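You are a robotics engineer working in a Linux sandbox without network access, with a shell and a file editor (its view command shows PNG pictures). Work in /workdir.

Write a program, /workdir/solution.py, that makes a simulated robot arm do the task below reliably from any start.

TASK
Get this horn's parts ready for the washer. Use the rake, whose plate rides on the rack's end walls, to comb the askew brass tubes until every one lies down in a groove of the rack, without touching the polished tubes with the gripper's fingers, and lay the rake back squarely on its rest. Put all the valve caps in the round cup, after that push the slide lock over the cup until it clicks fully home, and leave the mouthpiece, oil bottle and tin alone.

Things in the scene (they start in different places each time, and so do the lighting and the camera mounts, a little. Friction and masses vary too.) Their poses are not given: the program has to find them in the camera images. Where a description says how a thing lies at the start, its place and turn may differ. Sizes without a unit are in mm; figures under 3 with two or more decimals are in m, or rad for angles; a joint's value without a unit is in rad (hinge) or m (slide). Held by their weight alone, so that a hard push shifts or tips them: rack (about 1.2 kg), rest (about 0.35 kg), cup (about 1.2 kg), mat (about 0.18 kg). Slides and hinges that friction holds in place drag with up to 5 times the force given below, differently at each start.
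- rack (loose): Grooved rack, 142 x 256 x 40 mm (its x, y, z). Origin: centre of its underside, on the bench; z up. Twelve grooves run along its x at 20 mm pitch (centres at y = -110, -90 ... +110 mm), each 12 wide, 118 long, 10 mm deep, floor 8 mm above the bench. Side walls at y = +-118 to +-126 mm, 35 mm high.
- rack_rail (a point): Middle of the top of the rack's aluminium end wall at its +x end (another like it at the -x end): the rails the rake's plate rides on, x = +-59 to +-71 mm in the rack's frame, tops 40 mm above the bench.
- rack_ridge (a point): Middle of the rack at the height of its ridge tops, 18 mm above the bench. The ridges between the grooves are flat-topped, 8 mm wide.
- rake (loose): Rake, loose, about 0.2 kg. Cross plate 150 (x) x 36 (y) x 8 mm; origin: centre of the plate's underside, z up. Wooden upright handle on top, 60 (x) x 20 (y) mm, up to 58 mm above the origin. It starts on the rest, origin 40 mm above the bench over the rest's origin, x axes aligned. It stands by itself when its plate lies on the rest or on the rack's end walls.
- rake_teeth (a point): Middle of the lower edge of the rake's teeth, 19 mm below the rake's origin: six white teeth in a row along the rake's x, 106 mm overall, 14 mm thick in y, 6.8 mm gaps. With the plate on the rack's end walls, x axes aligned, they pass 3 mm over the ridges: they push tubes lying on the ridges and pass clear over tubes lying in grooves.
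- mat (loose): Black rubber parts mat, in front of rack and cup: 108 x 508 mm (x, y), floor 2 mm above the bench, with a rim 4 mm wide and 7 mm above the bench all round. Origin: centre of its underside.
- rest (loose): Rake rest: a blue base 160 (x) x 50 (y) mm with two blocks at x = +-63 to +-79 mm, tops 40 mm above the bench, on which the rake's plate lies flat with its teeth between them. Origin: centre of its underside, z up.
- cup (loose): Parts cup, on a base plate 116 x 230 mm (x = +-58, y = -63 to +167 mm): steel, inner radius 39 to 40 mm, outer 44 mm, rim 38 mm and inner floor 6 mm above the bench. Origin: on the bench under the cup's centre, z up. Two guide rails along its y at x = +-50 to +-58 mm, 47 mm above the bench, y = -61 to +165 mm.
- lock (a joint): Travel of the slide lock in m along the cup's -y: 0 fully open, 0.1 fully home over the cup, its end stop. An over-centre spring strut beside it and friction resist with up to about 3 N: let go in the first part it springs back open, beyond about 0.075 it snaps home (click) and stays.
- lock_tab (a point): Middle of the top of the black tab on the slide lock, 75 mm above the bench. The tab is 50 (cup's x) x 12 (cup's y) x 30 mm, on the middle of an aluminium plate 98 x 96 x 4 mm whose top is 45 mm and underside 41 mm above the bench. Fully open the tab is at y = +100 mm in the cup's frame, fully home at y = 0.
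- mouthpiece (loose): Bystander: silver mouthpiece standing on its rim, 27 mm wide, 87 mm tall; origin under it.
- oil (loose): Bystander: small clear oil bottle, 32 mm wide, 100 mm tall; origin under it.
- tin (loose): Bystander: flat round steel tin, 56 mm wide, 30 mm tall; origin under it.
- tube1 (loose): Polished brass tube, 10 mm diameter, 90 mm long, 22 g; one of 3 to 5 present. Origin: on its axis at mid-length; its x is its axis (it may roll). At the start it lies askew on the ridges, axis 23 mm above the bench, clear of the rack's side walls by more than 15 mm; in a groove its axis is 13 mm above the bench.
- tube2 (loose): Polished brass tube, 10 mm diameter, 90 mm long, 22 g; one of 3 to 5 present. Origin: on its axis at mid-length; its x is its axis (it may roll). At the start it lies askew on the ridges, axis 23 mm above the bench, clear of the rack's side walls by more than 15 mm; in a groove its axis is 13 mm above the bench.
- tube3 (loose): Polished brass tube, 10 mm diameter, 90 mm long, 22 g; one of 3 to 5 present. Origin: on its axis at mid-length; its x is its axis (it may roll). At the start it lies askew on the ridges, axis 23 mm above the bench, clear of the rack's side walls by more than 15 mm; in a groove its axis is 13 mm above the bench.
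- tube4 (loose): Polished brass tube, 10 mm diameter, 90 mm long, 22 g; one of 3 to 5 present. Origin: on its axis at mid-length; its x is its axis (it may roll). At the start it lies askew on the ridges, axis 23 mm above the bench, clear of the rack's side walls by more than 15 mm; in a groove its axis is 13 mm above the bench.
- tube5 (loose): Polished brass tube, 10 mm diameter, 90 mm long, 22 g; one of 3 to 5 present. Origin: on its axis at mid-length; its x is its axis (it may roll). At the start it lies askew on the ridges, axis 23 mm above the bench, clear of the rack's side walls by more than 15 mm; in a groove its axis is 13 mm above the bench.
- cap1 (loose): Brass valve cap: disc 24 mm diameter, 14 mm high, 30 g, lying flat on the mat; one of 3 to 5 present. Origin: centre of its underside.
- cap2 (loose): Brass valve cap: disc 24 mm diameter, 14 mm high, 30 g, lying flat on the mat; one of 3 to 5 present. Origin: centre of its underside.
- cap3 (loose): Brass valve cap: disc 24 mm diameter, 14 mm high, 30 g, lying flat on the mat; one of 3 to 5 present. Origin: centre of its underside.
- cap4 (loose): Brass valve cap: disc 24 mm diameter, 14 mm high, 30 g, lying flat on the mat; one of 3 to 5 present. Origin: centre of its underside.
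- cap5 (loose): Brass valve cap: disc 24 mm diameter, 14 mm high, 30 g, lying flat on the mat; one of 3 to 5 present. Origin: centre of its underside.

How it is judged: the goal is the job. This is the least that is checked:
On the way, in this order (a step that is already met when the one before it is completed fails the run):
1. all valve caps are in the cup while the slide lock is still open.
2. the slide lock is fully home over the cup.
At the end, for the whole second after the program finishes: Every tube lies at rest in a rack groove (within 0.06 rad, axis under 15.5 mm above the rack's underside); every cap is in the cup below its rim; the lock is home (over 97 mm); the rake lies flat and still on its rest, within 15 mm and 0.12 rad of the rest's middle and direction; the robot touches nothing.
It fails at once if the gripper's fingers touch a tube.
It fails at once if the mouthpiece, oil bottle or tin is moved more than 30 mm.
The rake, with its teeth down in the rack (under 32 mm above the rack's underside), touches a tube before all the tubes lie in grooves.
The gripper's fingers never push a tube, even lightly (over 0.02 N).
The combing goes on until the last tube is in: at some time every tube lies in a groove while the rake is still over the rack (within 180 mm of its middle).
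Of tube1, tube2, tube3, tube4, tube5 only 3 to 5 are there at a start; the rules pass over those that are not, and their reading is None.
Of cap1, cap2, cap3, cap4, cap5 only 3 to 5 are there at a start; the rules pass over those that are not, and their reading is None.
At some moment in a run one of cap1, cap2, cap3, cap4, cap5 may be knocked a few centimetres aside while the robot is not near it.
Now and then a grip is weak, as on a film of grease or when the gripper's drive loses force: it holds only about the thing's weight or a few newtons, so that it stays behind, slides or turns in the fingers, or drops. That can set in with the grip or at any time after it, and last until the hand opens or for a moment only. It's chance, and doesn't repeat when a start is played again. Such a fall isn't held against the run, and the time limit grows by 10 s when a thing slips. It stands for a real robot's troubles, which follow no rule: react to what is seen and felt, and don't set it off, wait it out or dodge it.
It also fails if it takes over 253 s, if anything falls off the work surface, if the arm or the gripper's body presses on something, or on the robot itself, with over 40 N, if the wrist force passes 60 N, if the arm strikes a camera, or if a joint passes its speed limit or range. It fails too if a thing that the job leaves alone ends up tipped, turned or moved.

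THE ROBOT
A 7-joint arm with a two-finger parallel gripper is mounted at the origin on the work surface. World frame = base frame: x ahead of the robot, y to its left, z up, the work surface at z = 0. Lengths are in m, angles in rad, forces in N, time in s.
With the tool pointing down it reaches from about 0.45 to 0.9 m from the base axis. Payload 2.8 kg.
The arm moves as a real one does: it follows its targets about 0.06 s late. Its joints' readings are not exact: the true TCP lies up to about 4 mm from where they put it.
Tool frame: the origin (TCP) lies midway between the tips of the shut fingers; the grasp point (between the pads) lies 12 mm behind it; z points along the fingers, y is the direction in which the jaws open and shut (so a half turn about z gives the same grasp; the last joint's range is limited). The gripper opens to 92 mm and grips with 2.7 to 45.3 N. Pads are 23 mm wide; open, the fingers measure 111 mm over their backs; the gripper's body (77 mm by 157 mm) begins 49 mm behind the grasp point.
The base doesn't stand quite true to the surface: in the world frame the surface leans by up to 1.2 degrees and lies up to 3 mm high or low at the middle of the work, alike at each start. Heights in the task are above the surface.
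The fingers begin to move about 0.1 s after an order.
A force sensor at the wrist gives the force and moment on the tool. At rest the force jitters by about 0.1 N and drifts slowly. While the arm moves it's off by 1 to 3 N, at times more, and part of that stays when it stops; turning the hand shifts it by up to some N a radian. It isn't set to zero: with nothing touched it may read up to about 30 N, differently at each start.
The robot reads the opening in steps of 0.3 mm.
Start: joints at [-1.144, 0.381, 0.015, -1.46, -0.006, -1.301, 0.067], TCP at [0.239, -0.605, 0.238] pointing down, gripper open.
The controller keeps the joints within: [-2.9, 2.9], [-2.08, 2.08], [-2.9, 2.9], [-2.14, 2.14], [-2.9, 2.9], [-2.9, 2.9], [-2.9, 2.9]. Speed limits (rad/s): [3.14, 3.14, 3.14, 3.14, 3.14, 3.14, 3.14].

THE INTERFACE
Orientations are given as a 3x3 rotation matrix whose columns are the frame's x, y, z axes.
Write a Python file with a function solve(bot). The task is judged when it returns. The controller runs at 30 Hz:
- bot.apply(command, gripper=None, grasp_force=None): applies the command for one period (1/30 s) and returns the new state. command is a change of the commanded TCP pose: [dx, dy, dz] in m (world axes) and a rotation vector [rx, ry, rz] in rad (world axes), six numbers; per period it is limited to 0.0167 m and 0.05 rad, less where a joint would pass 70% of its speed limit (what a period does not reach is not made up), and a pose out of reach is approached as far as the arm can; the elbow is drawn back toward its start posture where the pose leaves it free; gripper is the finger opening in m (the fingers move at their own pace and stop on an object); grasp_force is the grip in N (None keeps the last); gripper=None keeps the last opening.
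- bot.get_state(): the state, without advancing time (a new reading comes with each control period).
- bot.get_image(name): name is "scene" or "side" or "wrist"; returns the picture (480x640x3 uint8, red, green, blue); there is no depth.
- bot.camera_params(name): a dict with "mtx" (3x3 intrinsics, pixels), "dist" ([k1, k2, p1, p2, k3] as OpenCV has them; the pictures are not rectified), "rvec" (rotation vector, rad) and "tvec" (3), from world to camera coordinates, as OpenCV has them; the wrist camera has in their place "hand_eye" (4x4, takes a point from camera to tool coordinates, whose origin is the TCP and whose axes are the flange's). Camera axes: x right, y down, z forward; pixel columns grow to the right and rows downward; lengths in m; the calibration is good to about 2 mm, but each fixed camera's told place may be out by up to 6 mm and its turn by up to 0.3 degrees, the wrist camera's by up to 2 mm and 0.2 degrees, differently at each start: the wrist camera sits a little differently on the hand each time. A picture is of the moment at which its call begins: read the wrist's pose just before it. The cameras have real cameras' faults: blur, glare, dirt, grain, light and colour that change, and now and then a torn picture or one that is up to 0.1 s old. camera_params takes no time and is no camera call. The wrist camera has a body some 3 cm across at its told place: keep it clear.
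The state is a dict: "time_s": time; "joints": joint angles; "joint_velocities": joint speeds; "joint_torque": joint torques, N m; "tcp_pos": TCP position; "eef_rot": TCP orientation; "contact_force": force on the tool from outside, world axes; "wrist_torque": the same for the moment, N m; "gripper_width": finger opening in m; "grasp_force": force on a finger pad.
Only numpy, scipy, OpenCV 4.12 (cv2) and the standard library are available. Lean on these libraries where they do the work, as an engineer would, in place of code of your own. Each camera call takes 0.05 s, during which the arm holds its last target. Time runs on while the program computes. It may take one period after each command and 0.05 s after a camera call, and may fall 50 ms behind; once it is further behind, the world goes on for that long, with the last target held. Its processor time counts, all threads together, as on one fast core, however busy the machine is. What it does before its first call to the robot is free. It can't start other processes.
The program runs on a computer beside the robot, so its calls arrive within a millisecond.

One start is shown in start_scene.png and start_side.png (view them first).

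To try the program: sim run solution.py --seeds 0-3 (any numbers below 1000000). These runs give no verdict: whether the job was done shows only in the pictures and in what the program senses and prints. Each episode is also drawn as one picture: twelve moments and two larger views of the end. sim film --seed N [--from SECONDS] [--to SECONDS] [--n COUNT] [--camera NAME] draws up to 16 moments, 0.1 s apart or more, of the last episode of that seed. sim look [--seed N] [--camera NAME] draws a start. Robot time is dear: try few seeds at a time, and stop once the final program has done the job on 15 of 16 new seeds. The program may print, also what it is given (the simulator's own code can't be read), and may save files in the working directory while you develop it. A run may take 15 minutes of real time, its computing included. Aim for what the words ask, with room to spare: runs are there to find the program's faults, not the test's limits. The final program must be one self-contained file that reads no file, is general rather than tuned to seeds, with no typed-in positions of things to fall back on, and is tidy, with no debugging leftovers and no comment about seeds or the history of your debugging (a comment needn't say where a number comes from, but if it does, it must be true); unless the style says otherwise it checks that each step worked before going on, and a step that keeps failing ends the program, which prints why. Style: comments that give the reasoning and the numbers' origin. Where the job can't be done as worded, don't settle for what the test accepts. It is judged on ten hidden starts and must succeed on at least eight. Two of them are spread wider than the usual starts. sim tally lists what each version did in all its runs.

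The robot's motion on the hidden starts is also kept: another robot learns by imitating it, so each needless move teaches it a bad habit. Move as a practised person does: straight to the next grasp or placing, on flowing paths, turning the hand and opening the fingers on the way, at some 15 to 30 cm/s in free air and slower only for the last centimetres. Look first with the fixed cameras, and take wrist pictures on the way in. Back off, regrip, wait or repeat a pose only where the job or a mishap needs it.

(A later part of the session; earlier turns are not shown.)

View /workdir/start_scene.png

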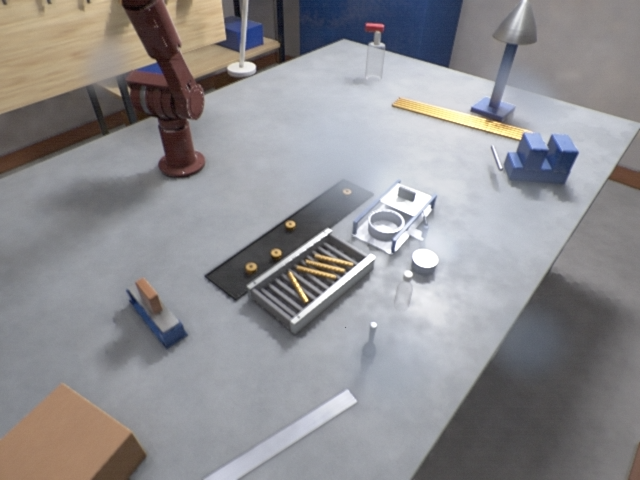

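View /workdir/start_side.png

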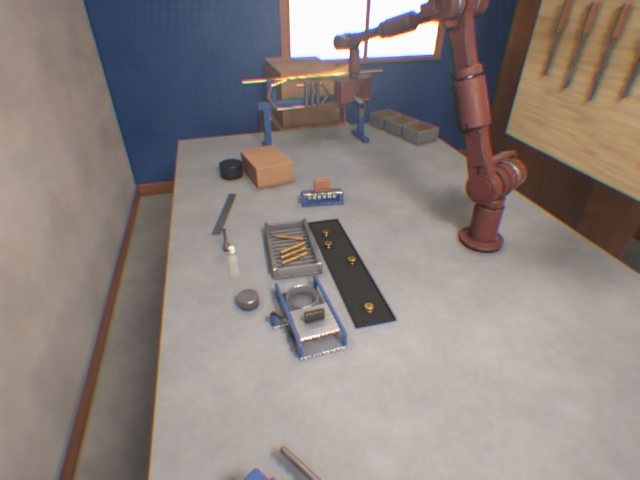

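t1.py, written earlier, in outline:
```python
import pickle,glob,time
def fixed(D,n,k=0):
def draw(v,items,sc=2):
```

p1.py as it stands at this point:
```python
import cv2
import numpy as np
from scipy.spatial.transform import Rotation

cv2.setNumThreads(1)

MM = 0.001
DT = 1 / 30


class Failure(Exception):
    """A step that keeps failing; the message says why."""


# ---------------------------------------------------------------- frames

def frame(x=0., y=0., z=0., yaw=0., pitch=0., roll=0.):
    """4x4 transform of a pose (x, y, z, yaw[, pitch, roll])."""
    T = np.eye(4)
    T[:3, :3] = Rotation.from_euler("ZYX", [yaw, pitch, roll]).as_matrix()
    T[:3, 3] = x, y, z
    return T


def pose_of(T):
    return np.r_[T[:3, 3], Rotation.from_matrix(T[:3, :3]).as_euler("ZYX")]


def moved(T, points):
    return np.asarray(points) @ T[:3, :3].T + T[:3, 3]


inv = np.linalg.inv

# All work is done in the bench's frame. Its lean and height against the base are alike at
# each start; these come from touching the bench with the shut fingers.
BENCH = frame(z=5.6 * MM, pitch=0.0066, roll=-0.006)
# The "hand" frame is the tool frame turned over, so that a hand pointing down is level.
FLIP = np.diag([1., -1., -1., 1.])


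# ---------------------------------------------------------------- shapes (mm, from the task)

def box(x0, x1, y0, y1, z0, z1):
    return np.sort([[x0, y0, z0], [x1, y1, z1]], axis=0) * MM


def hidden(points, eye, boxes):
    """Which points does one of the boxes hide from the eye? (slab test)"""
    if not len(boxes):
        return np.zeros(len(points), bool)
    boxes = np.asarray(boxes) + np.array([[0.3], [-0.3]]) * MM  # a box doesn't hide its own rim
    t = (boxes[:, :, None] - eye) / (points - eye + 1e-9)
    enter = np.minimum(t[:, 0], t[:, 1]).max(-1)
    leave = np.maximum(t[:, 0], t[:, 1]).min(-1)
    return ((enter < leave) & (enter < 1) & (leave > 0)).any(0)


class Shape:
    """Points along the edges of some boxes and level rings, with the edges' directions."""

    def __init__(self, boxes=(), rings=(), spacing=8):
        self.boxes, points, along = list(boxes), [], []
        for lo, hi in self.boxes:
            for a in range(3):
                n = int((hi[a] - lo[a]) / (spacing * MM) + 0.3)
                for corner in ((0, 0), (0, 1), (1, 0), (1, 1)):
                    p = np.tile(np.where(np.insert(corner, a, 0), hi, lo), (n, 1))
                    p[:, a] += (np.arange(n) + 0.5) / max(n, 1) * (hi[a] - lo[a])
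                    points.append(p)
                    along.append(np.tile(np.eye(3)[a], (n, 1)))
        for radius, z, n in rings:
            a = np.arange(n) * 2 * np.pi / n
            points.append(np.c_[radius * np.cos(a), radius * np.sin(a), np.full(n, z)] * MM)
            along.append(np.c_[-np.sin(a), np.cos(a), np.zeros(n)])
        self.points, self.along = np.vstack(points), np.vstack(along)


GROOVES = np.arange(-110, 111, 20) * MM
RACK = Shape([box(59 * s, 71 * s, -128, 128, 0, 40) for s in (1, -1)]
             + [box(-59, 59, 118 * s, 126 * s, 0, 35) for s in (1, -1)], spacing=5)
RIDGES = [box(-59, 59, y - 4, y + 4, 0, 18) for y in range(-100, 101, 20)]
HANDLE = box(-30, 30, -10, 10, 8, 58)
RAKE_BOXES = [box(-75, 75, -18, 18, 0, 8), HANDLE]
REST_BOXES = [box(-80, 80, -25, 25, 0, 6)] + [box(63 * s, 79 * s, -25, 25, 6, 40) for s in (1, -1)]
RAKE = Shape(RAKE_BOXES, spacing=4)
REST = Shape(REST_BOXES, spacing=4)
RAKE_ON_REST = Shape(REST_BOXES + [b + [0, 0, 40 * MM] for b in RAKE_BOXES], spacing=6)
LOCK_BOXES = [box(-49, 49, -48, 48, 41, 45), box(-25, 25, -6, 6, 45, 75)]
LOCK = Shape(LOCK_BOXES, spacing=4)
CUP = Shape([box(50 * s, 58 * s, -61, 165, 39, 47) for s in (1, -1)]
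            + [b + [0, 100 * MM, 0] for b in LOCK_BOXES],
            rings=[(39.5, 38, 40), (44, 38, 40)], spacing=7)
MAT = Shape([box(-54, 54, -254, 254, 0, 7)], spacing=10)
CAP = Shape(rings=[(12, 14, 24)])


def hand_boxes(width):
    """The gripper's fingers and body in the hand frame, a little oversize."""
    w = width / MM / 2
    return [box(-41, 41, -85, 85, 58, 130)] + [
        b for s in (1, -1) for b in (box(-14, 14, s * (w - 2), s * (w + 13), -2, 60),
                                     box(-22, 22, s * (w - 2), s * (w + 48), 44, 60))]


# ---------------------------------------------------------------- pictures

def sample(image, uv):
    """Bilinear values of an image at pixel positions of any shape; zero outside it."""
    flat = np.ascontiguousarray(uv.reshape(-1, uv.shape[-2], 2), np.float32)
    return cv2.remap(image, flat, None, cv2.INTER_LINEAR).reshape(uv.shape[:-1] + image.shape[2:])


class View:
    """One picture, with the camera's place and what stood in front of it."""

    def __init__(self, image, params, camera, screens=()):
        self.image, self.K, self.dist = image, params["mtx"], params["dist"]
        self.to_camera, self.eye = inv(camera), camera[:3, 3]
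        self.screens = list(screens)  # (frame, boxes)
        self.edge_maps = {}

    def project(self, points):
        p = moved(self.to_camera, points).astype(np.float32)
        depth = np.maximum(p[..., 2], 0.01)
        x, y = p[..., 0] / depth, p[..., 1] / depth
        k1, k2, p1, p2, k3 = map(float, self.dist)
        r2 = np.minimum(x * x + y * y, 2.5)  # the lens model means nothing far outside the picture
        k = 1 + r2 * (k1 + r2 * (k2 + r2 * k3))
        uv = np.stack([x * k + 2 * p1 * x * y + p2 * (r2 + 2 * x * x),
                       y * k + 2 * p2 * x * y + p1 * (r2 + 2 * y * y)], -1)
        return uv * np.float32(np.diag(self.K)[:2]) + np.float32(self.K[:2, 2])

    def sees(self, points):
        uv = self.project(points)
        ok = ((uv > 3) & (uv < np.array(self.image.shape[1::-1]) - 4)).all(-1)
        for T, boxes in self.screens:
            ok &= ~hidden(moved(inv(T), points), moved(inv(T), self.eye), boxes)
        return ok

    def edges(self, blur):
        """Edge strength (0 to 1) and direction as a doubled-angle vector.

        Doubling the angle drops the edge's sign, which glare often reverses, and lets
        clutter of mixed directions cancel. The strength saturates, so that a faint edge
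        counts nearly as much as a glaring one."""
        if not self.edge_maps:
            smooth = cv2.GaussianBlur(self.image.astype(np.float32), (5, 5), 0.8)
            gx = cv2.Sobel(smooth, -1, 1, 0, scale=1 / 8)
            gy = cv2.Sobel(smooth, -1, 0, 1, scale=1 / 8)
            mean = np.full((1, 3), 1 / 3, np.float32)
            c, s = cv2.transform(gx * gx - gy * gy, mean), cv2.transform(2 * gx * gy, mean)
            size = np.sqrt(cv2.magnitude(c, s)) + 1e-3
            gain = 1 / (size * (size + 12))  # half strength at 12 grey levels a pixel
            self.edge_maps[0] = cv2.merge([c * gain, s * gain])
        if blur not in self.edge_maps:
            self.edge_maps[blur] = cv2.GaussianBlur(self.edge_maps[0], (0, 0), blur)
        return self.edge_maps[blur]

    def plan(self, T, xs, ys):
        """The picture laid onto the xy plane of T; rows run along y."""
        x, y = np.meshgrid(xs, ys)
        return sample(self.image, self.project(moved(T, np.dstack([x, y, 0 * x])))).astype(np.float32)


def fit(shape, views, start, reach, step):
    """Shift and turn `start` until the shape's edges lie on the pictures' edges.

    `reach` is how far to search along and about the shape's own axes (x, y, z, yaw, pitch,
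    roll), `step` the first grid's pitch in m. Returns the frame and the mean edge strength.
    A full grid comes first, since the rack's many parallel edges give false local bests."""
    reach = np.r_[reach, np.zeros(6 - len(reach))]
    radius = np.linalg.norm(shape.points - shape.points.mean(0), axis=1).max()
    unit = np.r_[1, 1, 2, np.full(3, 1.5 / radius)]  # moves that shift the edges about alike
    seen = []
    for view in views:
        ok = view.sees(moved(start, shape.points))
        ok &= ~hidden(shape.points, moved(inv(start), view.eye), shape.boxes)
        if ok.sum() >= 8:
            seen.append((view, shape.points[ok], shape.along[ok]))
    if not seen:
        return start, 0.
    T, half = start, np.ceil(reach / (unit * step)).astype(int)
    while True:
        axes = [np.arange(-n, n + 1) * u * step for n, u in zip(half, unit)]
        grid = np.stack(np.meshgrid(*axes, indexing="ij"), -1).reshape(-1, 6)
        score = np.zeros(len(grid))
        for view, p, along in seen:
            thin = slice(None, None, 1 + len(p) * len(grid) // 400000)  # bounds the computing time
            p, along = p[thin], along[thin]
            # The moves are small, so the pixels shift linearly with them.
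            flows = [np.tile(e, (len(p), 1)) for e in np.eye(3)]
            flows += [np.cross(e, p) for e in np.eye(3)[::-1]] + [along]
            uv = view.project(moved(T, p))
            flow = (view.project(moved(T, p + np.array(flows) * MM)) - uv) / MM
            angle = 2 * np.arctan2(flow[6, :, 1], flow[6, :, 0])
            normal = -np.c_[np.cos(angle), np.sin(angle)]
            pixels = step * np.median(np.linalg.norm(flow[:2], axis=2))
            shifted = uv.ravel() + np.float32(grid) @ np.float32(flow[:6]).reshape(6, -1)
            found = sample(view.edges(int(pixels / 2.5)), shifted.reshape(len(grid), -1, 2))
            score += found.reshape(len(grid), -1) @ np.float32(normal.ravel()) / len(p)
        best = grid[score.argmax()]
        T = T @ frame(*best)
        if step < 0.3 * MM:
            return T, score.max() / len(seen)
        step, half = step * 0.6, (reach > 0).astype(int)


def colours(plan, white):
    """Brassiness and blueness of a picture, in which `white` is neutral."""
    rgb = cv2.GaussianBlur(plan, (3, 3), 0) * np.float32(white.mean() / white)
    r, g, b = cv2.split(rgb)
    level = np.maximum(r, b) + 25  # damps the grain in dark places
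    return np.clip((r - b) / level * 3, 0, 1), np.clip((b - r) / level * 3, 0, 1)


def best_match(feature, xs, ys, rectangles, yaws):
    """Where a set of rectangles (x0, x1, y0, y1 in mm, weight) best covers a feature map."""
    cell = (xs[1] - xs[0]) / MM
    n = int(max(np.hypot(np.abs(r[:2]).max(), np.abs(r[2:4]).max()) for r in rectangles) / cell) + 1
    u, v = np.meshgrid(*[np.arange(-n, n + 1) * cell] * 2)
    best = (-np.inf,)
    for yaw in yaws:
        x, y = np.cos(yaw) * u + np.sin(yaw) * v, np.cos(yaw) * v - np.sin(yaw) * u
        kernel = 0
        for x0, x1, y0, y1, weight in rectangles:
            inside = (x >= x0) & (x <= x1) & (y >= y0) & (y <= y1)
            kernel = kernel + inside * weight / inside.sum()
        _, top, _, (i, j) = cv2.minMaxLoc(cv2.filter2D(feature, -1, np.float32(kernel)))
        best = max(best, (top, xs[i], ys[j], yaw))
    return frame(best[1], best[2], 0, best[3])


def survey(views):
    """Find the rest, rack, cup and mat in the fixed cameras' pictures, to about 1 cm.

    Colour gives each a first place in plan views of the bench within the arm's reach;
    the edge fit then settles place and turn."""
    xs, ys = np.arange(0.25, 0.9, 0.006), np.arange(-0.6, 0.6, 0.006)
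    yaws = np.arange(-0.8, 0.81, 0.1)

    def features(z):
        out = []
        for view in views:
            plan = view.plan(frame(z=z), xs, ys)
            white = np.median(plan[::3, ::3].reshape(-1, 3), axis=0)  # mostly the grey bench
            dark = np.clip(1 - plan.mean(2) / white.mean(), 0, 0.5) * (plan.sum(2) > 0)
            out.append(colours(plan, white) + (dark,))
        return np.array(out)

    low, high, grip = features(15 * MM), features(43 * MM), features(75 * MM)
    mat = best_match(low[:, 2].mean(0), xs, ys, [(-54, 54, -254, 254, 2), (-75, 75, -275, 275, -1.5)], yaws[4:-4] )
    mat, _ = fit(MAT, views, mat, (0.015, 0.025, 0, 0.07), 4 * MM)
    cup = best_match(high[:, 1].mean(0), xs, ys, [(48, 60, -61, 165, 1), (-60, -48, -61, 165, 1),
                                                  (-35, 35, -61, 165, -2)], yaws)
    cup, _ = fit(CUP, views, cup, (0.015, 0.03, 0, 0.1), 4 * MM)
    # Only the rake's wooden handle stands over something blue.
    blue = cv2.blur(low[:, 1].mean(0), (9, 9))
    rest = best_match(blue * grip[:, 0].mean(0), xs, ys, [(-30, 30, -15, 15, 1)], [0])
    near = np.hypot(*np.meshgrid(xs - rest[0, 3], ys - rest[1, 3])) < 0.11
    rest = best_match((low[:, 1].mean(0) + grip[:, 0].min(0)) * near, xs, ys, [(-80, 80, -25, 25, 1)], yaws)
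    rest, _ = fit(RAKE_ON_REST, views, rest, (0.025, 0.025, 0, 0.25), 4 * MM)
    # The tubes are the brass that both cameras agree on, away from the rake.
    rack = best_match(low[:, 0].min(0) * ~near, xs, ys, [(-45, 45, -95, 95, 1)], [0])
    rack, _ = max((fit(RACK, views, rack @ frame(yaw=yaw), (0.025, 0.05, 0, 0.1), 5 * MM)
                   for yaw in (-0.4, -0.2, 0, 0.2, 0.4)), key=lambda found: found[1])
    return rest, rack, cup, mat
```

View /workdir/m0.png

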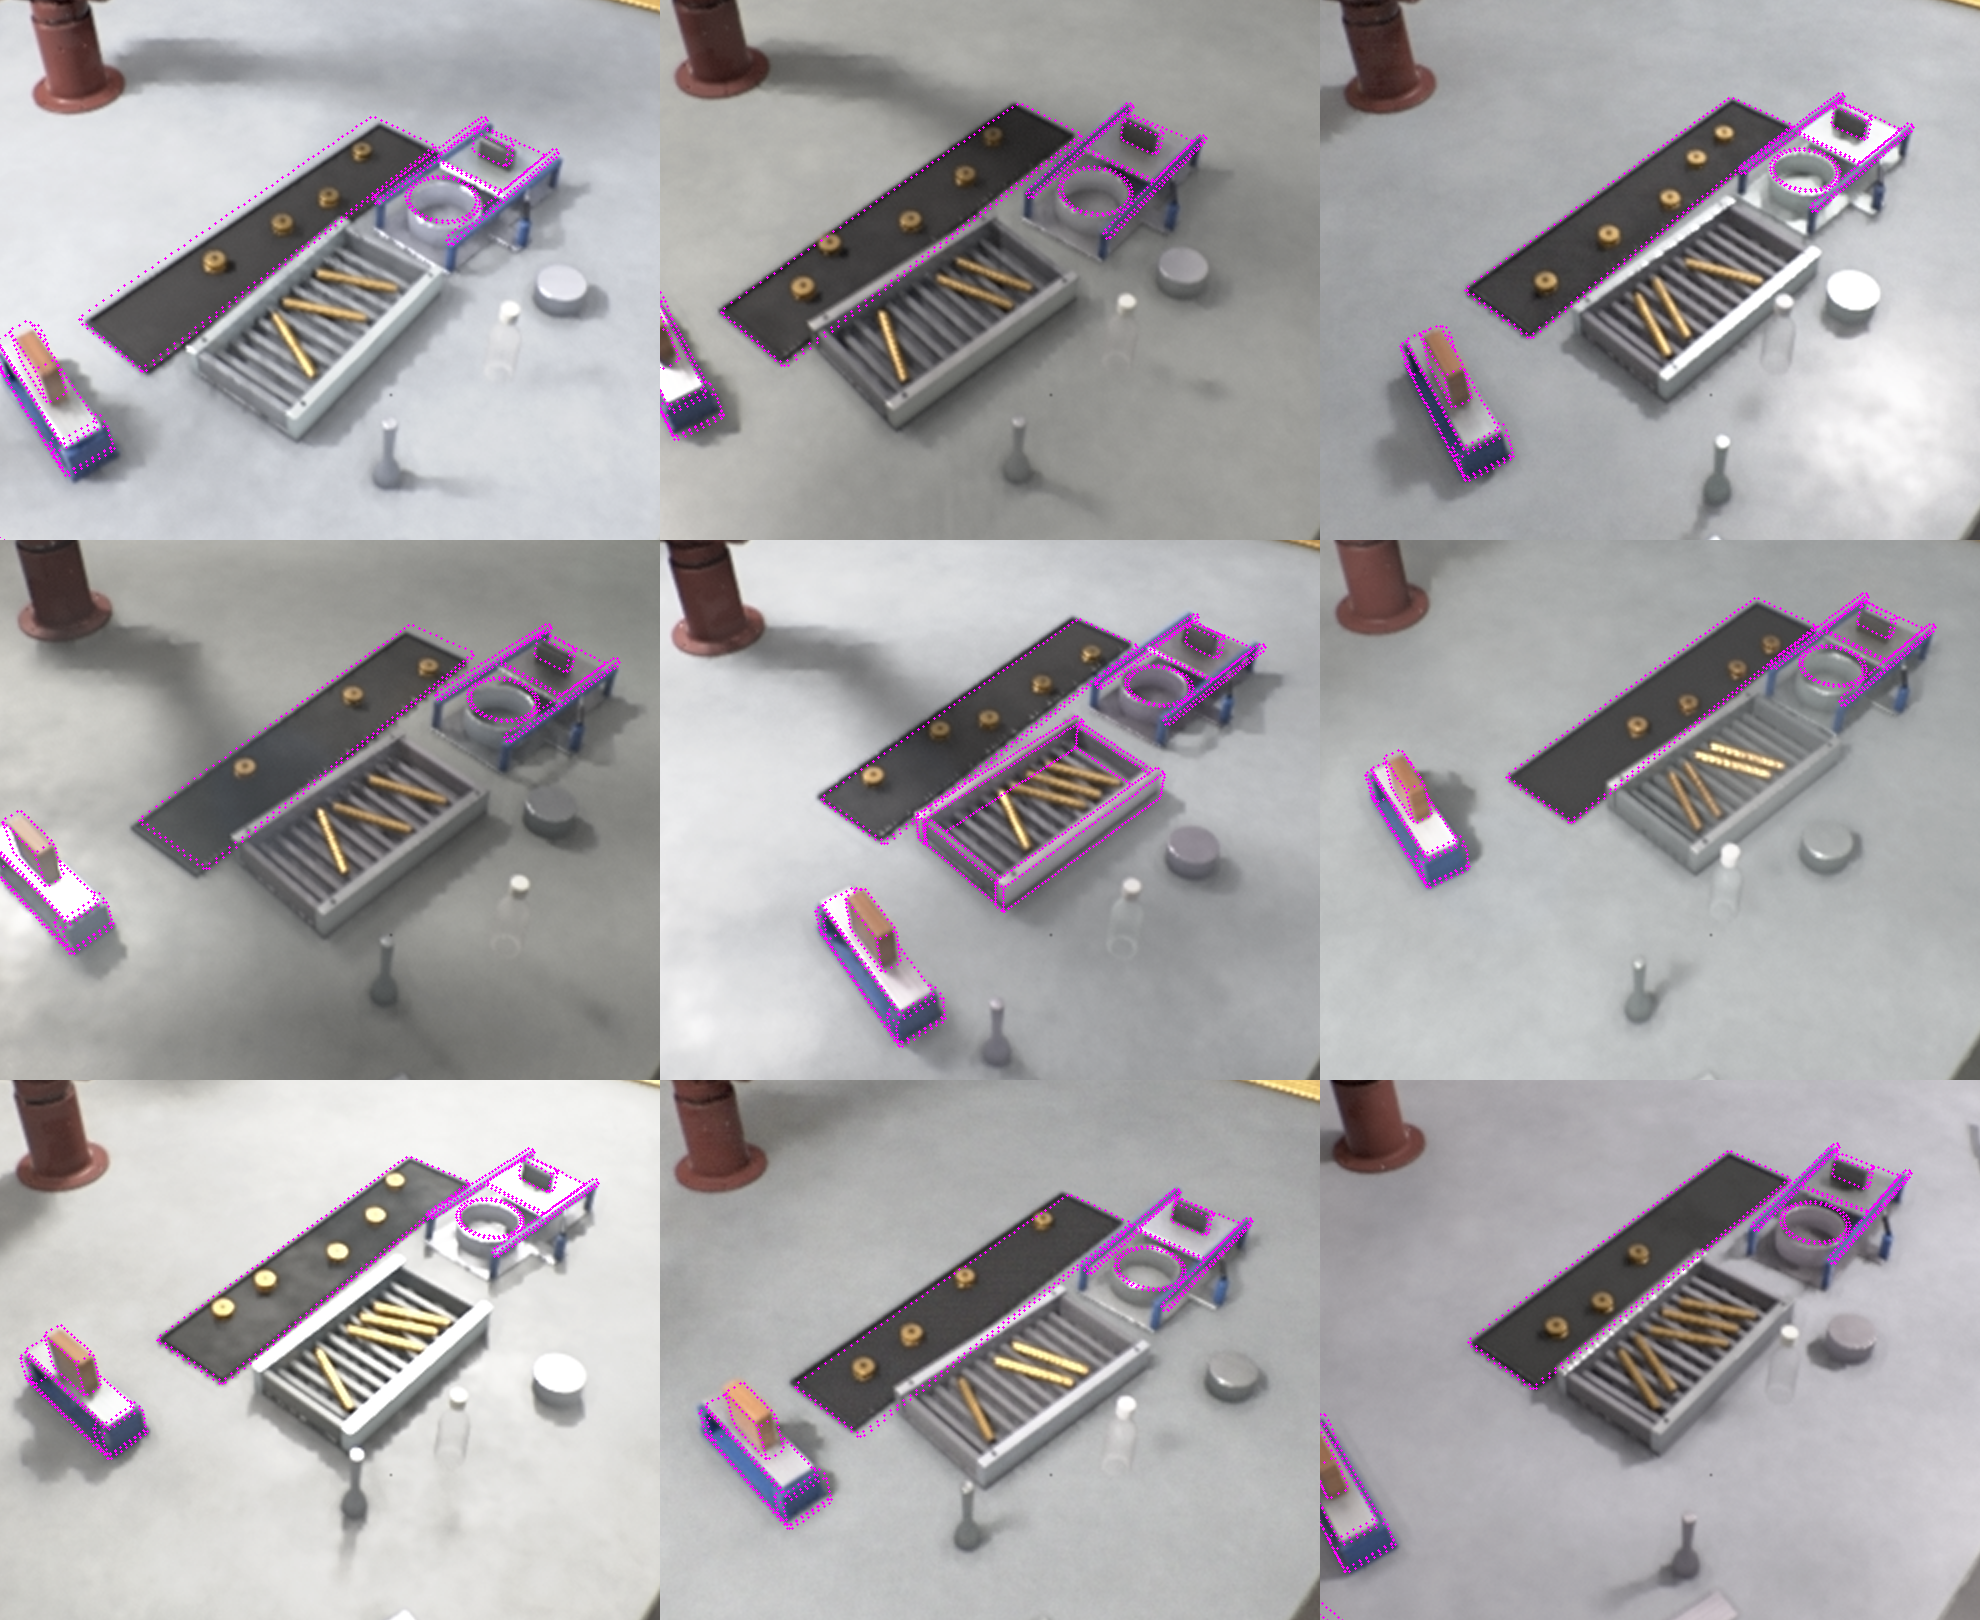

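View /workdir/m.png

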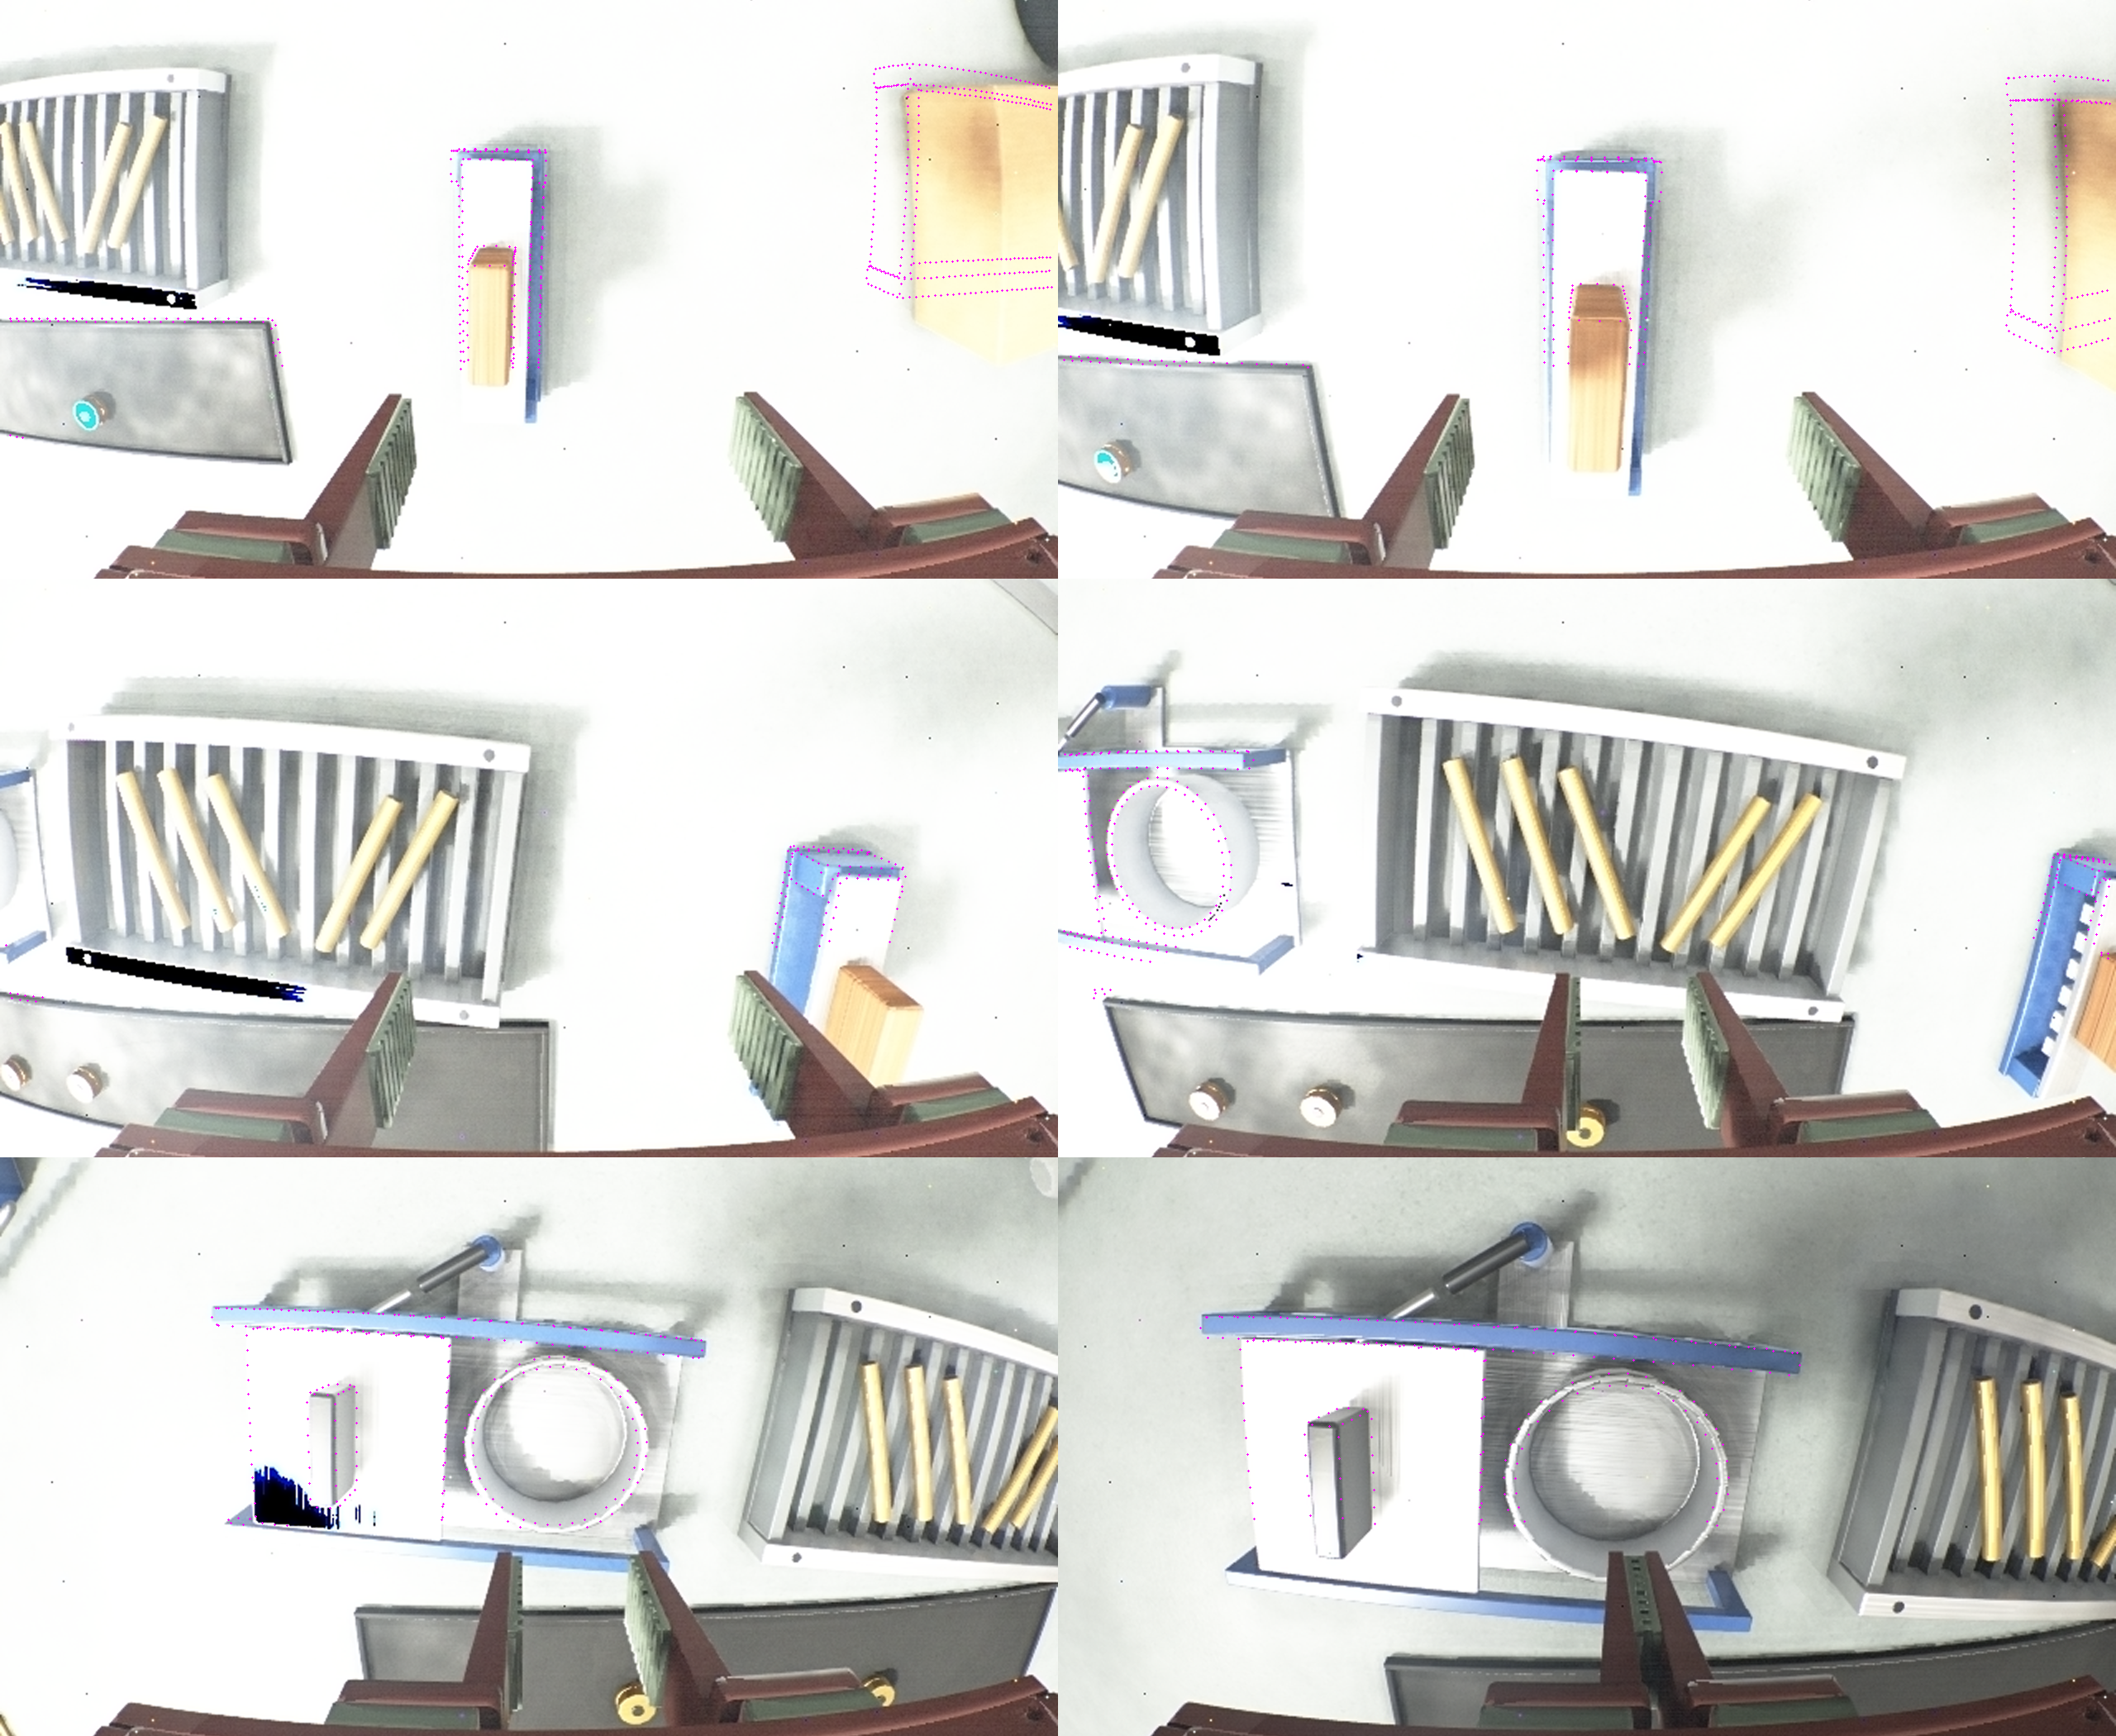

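```bash
cd /workdir; python3 - <<'E'
s=open('p1.py').read()
s=s.replace("box(-41, 41, -85, 85, 58, 130)","box(-41, 0, -130, 130, 60, 130)").replace("box(-14, 14, s * (w - 2), s * (w + 13), -2, 60)","box(-12, 12, s * (w - 2), s * (w + 12), -1, 60)").replace("box(-22, 22, s * (w - 2), s * (w + 48), 44, 60)","box(-14, 14, s * (w - 2), s * (w + 48), 48, 60)")
s=s.replace("""    rack = best_match(low[:, 0].min(0) * ~near, xs""","""    thin = [cv2.morphologyEx(brass, cv2.MORPH_TOPHAT, np.ones((7, 7))) for brass in low[:, 0]]
    thin = np.min([cv2.dilate(brass, np.ones((3, 3))) for brass in thin], axis=0)
    rack = best_match(thin * ~near, xs""")
open('p1.py','w').write(s)
E
OMP_NUM_THREADS=1 python3 t1.py | head -45
cat > t2.py <<'E'
from t1 import *
D=pickle.load(open('d/s_1.pkl','rb'));r=survey([fixed(D,n) for n in('scene','side')])
vs=[wv(D,k) for k in range(6)]
def sc(sh,T,ks): return np.mean([fit(sh,[vs[k]],T,(.01,.012,.004,.03),2*MM)[1] for k in ks])
for w in (18,19,20,21,22,23,25):
  print(w,[ '%.3f'%sc(Shape([box(-80, 80, -25, 25, 0, h)] + [box(63 * s, 79 * s, -w, w, h, 40) for s in (1, -1)]+[b + [0, 0, 40 * MM] for b in RAKE_BOXES],spacing=3),r[0],range(4)) for h in (3,4,6,8,10)])
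for w in (126,127,128,129):
  print(w,'%.3f'%sc(Shape([box(59 * s, 71 * s, -w, w, 0, 40) for s in (1, -1)]+ [box(-59, 59, 118 * s, 126 * s, 0, 35) for s in (1, -1)], spacing=3),r[1],range(6)))
for w in (35,37,39,41,43):
  print(w,'%.3f'%sc(Shape([box(50 * s, 58 * s, -61, 165, w, 47) for s in (1, -1)]+ [b + [0, 100 * MM, 0] for b in LOCK_BOXES],rings=[(39.5, 38, 40), (44, 38, 40)], spacing=3),r[2],(4,5)))
E
python3 t2.py
```

View /workdir/m.png

```text
0.30 [ 486.8 -376.6 -184. ] [ 603.5 -124.2   65.2] [605.8 103.7 -10.1] [460.3 -35.3  11.5]
0.28 [ 409.3 -375.  -254.6] [ 580.7 -137.2 -125.7] [592.4 106.2  47.7] [438.  -38.4  -2.3]
0.28 [ 542.  -316.8 -302.1] [633.6 -39.6 -50.8] [613.7 198.  -30.2] [473.5  50.3   6.4]
0.27 [ 432.8 -334.9  -73.6] [ 622.7  -32.1 -113. ] [ 635.7  205.9 -114.5] [478.7  49.1   0.7]
0.26 [ 619.2 -264.2 -246.8] [448.3 120.2  -6.6] [595.5 268.4 -57.4] [446.  113.6  -5.2]
0.27 [ 407.7 -248.2 -261.1] [618.5  51.  -72.4] [611.3 279.3 -26.7] [472.5 128.1   6.3]
0.21 [ 414.4 -283.9  -73. ] [466.1  -0.2 -31.3] [ 593.5  252.1 -103.5] [452.5  89.8   8.3]
0.23 [ 503.9 -310.8 -102.1] [ 645.1  -44.6 -102.5] [640.1 187.6  45. ] [493.9  34.7  -0. ]
0.22 [ 483.6 -418.5 -247.4] [620.  -48.7  34.3] [628.  216.   73.2] [475.7  61.1  -1.8]
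0.21 [ 494.4 -346.6 -295.1] [604.1 -98.9 -91.7] [610.5 161.1  -2.1] [465.3  22.8  -4.5]
0.26 [ 464.1 -368.2 -159.4] [621.2 -60.3 -24.7] [609.7 206.6  35.7] [470.6  41.1  -0.7]
0.23 [ 397.2 -253.1 -148.4] [568.   22.4 118.9] [562.2 270.2 -31.8] [416.5 107.4   4.3]
0.21 [ 480.1 -370.8   10.6] [ 509.9 -105.6  -69.6] [631.  121.8 -10.9] [483.9 -22.3  -1.9]
0.29 [ 441.8 -353.8 -293.7] [643.  -50.  -50.8] [636.  197.3  55. ] [486.5  48.    1.2]
0.23 [ 471.2 -401.2  -41.8] [624.  -77.7  80.1] [618.6 181.1 -30.9] [463.3  23.3   1.2]
0.20 [ 577.3 -311.8   29.3] [583.3  63.7 -34.7] [571.6 316.9  74.4] [430.1 165.4   2. ]
0.21 [ 396.8 -405.5 -166.9] [ 614.4   30.  -116.5] [613.3 268.8  55. ] [460.8 105.5  -0. ]
0.22 [ 485.8 -332.7   35.6] [648.5 -40.7  72.2] [627.  225.3  38. ] [495.8  72.    2. ]
0.21 [ 454.1 -351.3   16.8] [ 600.1 -151.6  -78.2] [592.9 113.9  75.8] [440.5 -42.1   0.7]
0.21 [ 585.1 -380.5   74.4] [ 646.  -120.4   -2.4] [647.7 119.4  39.2] [499.4 -17.5  -3.1]
[ 526.4 -299.7    0.   -28.5] [ 603.4    1.5    0.  -128. ] [611.7 247.1   0.  -83.9] [448.  111.9   0.   -2.7]
0 [ 522.4 -301.6   -3.6  -30.7] 0.40 0.020
0 [ 599.7   -3.3    1.1 -123. ] 0.42 0.011
0 [611.7 247.1   0.  -83.9] 0.00 0.001
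0 [438.6 110.   -7.2  -0.3] 0.67 0.008
1 [ 523.  -301.8   -2.6  -28.5] 0.35 0.019
1 [ 600.2   -3.7    0.4 -121. ] 0.44 0.011
1 [611.7 247.1   0.  -83.9] 0.00 0.001
1 [438.8 109.1  -6.1   1.9] 0.66 0.008
2 [ 521.8 -305.    -4.8  -34.6] 0.36 0.019
2 [ 600.2   -3.2   -0.4 -114.3] 0.46 0.013
2 [611.7 247.1   0.  -83.9] 0.00 0.001
2 [445.3 104.1   5.9   1.7] 0.63 0.009
3 [ 522.6 -308.7   -3.9   -6.8] 0.39 0.020
3 [ 599.9  -11.7   -2.  -114.7] 0.44 0.015
3 [605.9 238.2   0.  -82.5] 0.39 0.010
3 [442.1 102.5  -1.1   2. ] 0.68 0.008
4 [ 526.4 -299.7    0.   -28.5] 0.00 0.001
4 [ 603.    -3.9    0.  -110.8] 0.42 0.023
4 [606.7 238.4  -2.  -82.5] 0.44 0.013
4 [446.9 103.   -1.    1.2] 0.64 0.010
5 [ 526.4 -299.7    0.   -28.5] 0.00 0.001
5 [ 602.9   -4.    -0.6 -112.7] 0.39 0.023
5 [607.  238.5  -1.6 -81.5] 0.48 0.013
5 [440.2 105.9  -7.4 -10.3] 0.61 0.007
18 ['0.393', '0.390', '0.389', '0.388', '0.387']
19 ['0.388', '0.387', '0.386', '0.386', '0.385']
20 ['0.381', '0.377', '0.375', '0.375', '0.374']
21 ['0.378', '0.375', '0.377', '0.374', '0.374']
22 ['0.380', '0.380', '0.383', '0.382', '0.380']
23 ['0.375', '0.373', '0.376', '0.373', '0.375']
25 ['0.359', '0.359', '0.366', '0.363', '0.367']
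126 0.417
127 0.425
128 0.421
129 0.415
35 0.445
37 0.450
39 0.463
41 0.466
43 0.467
```

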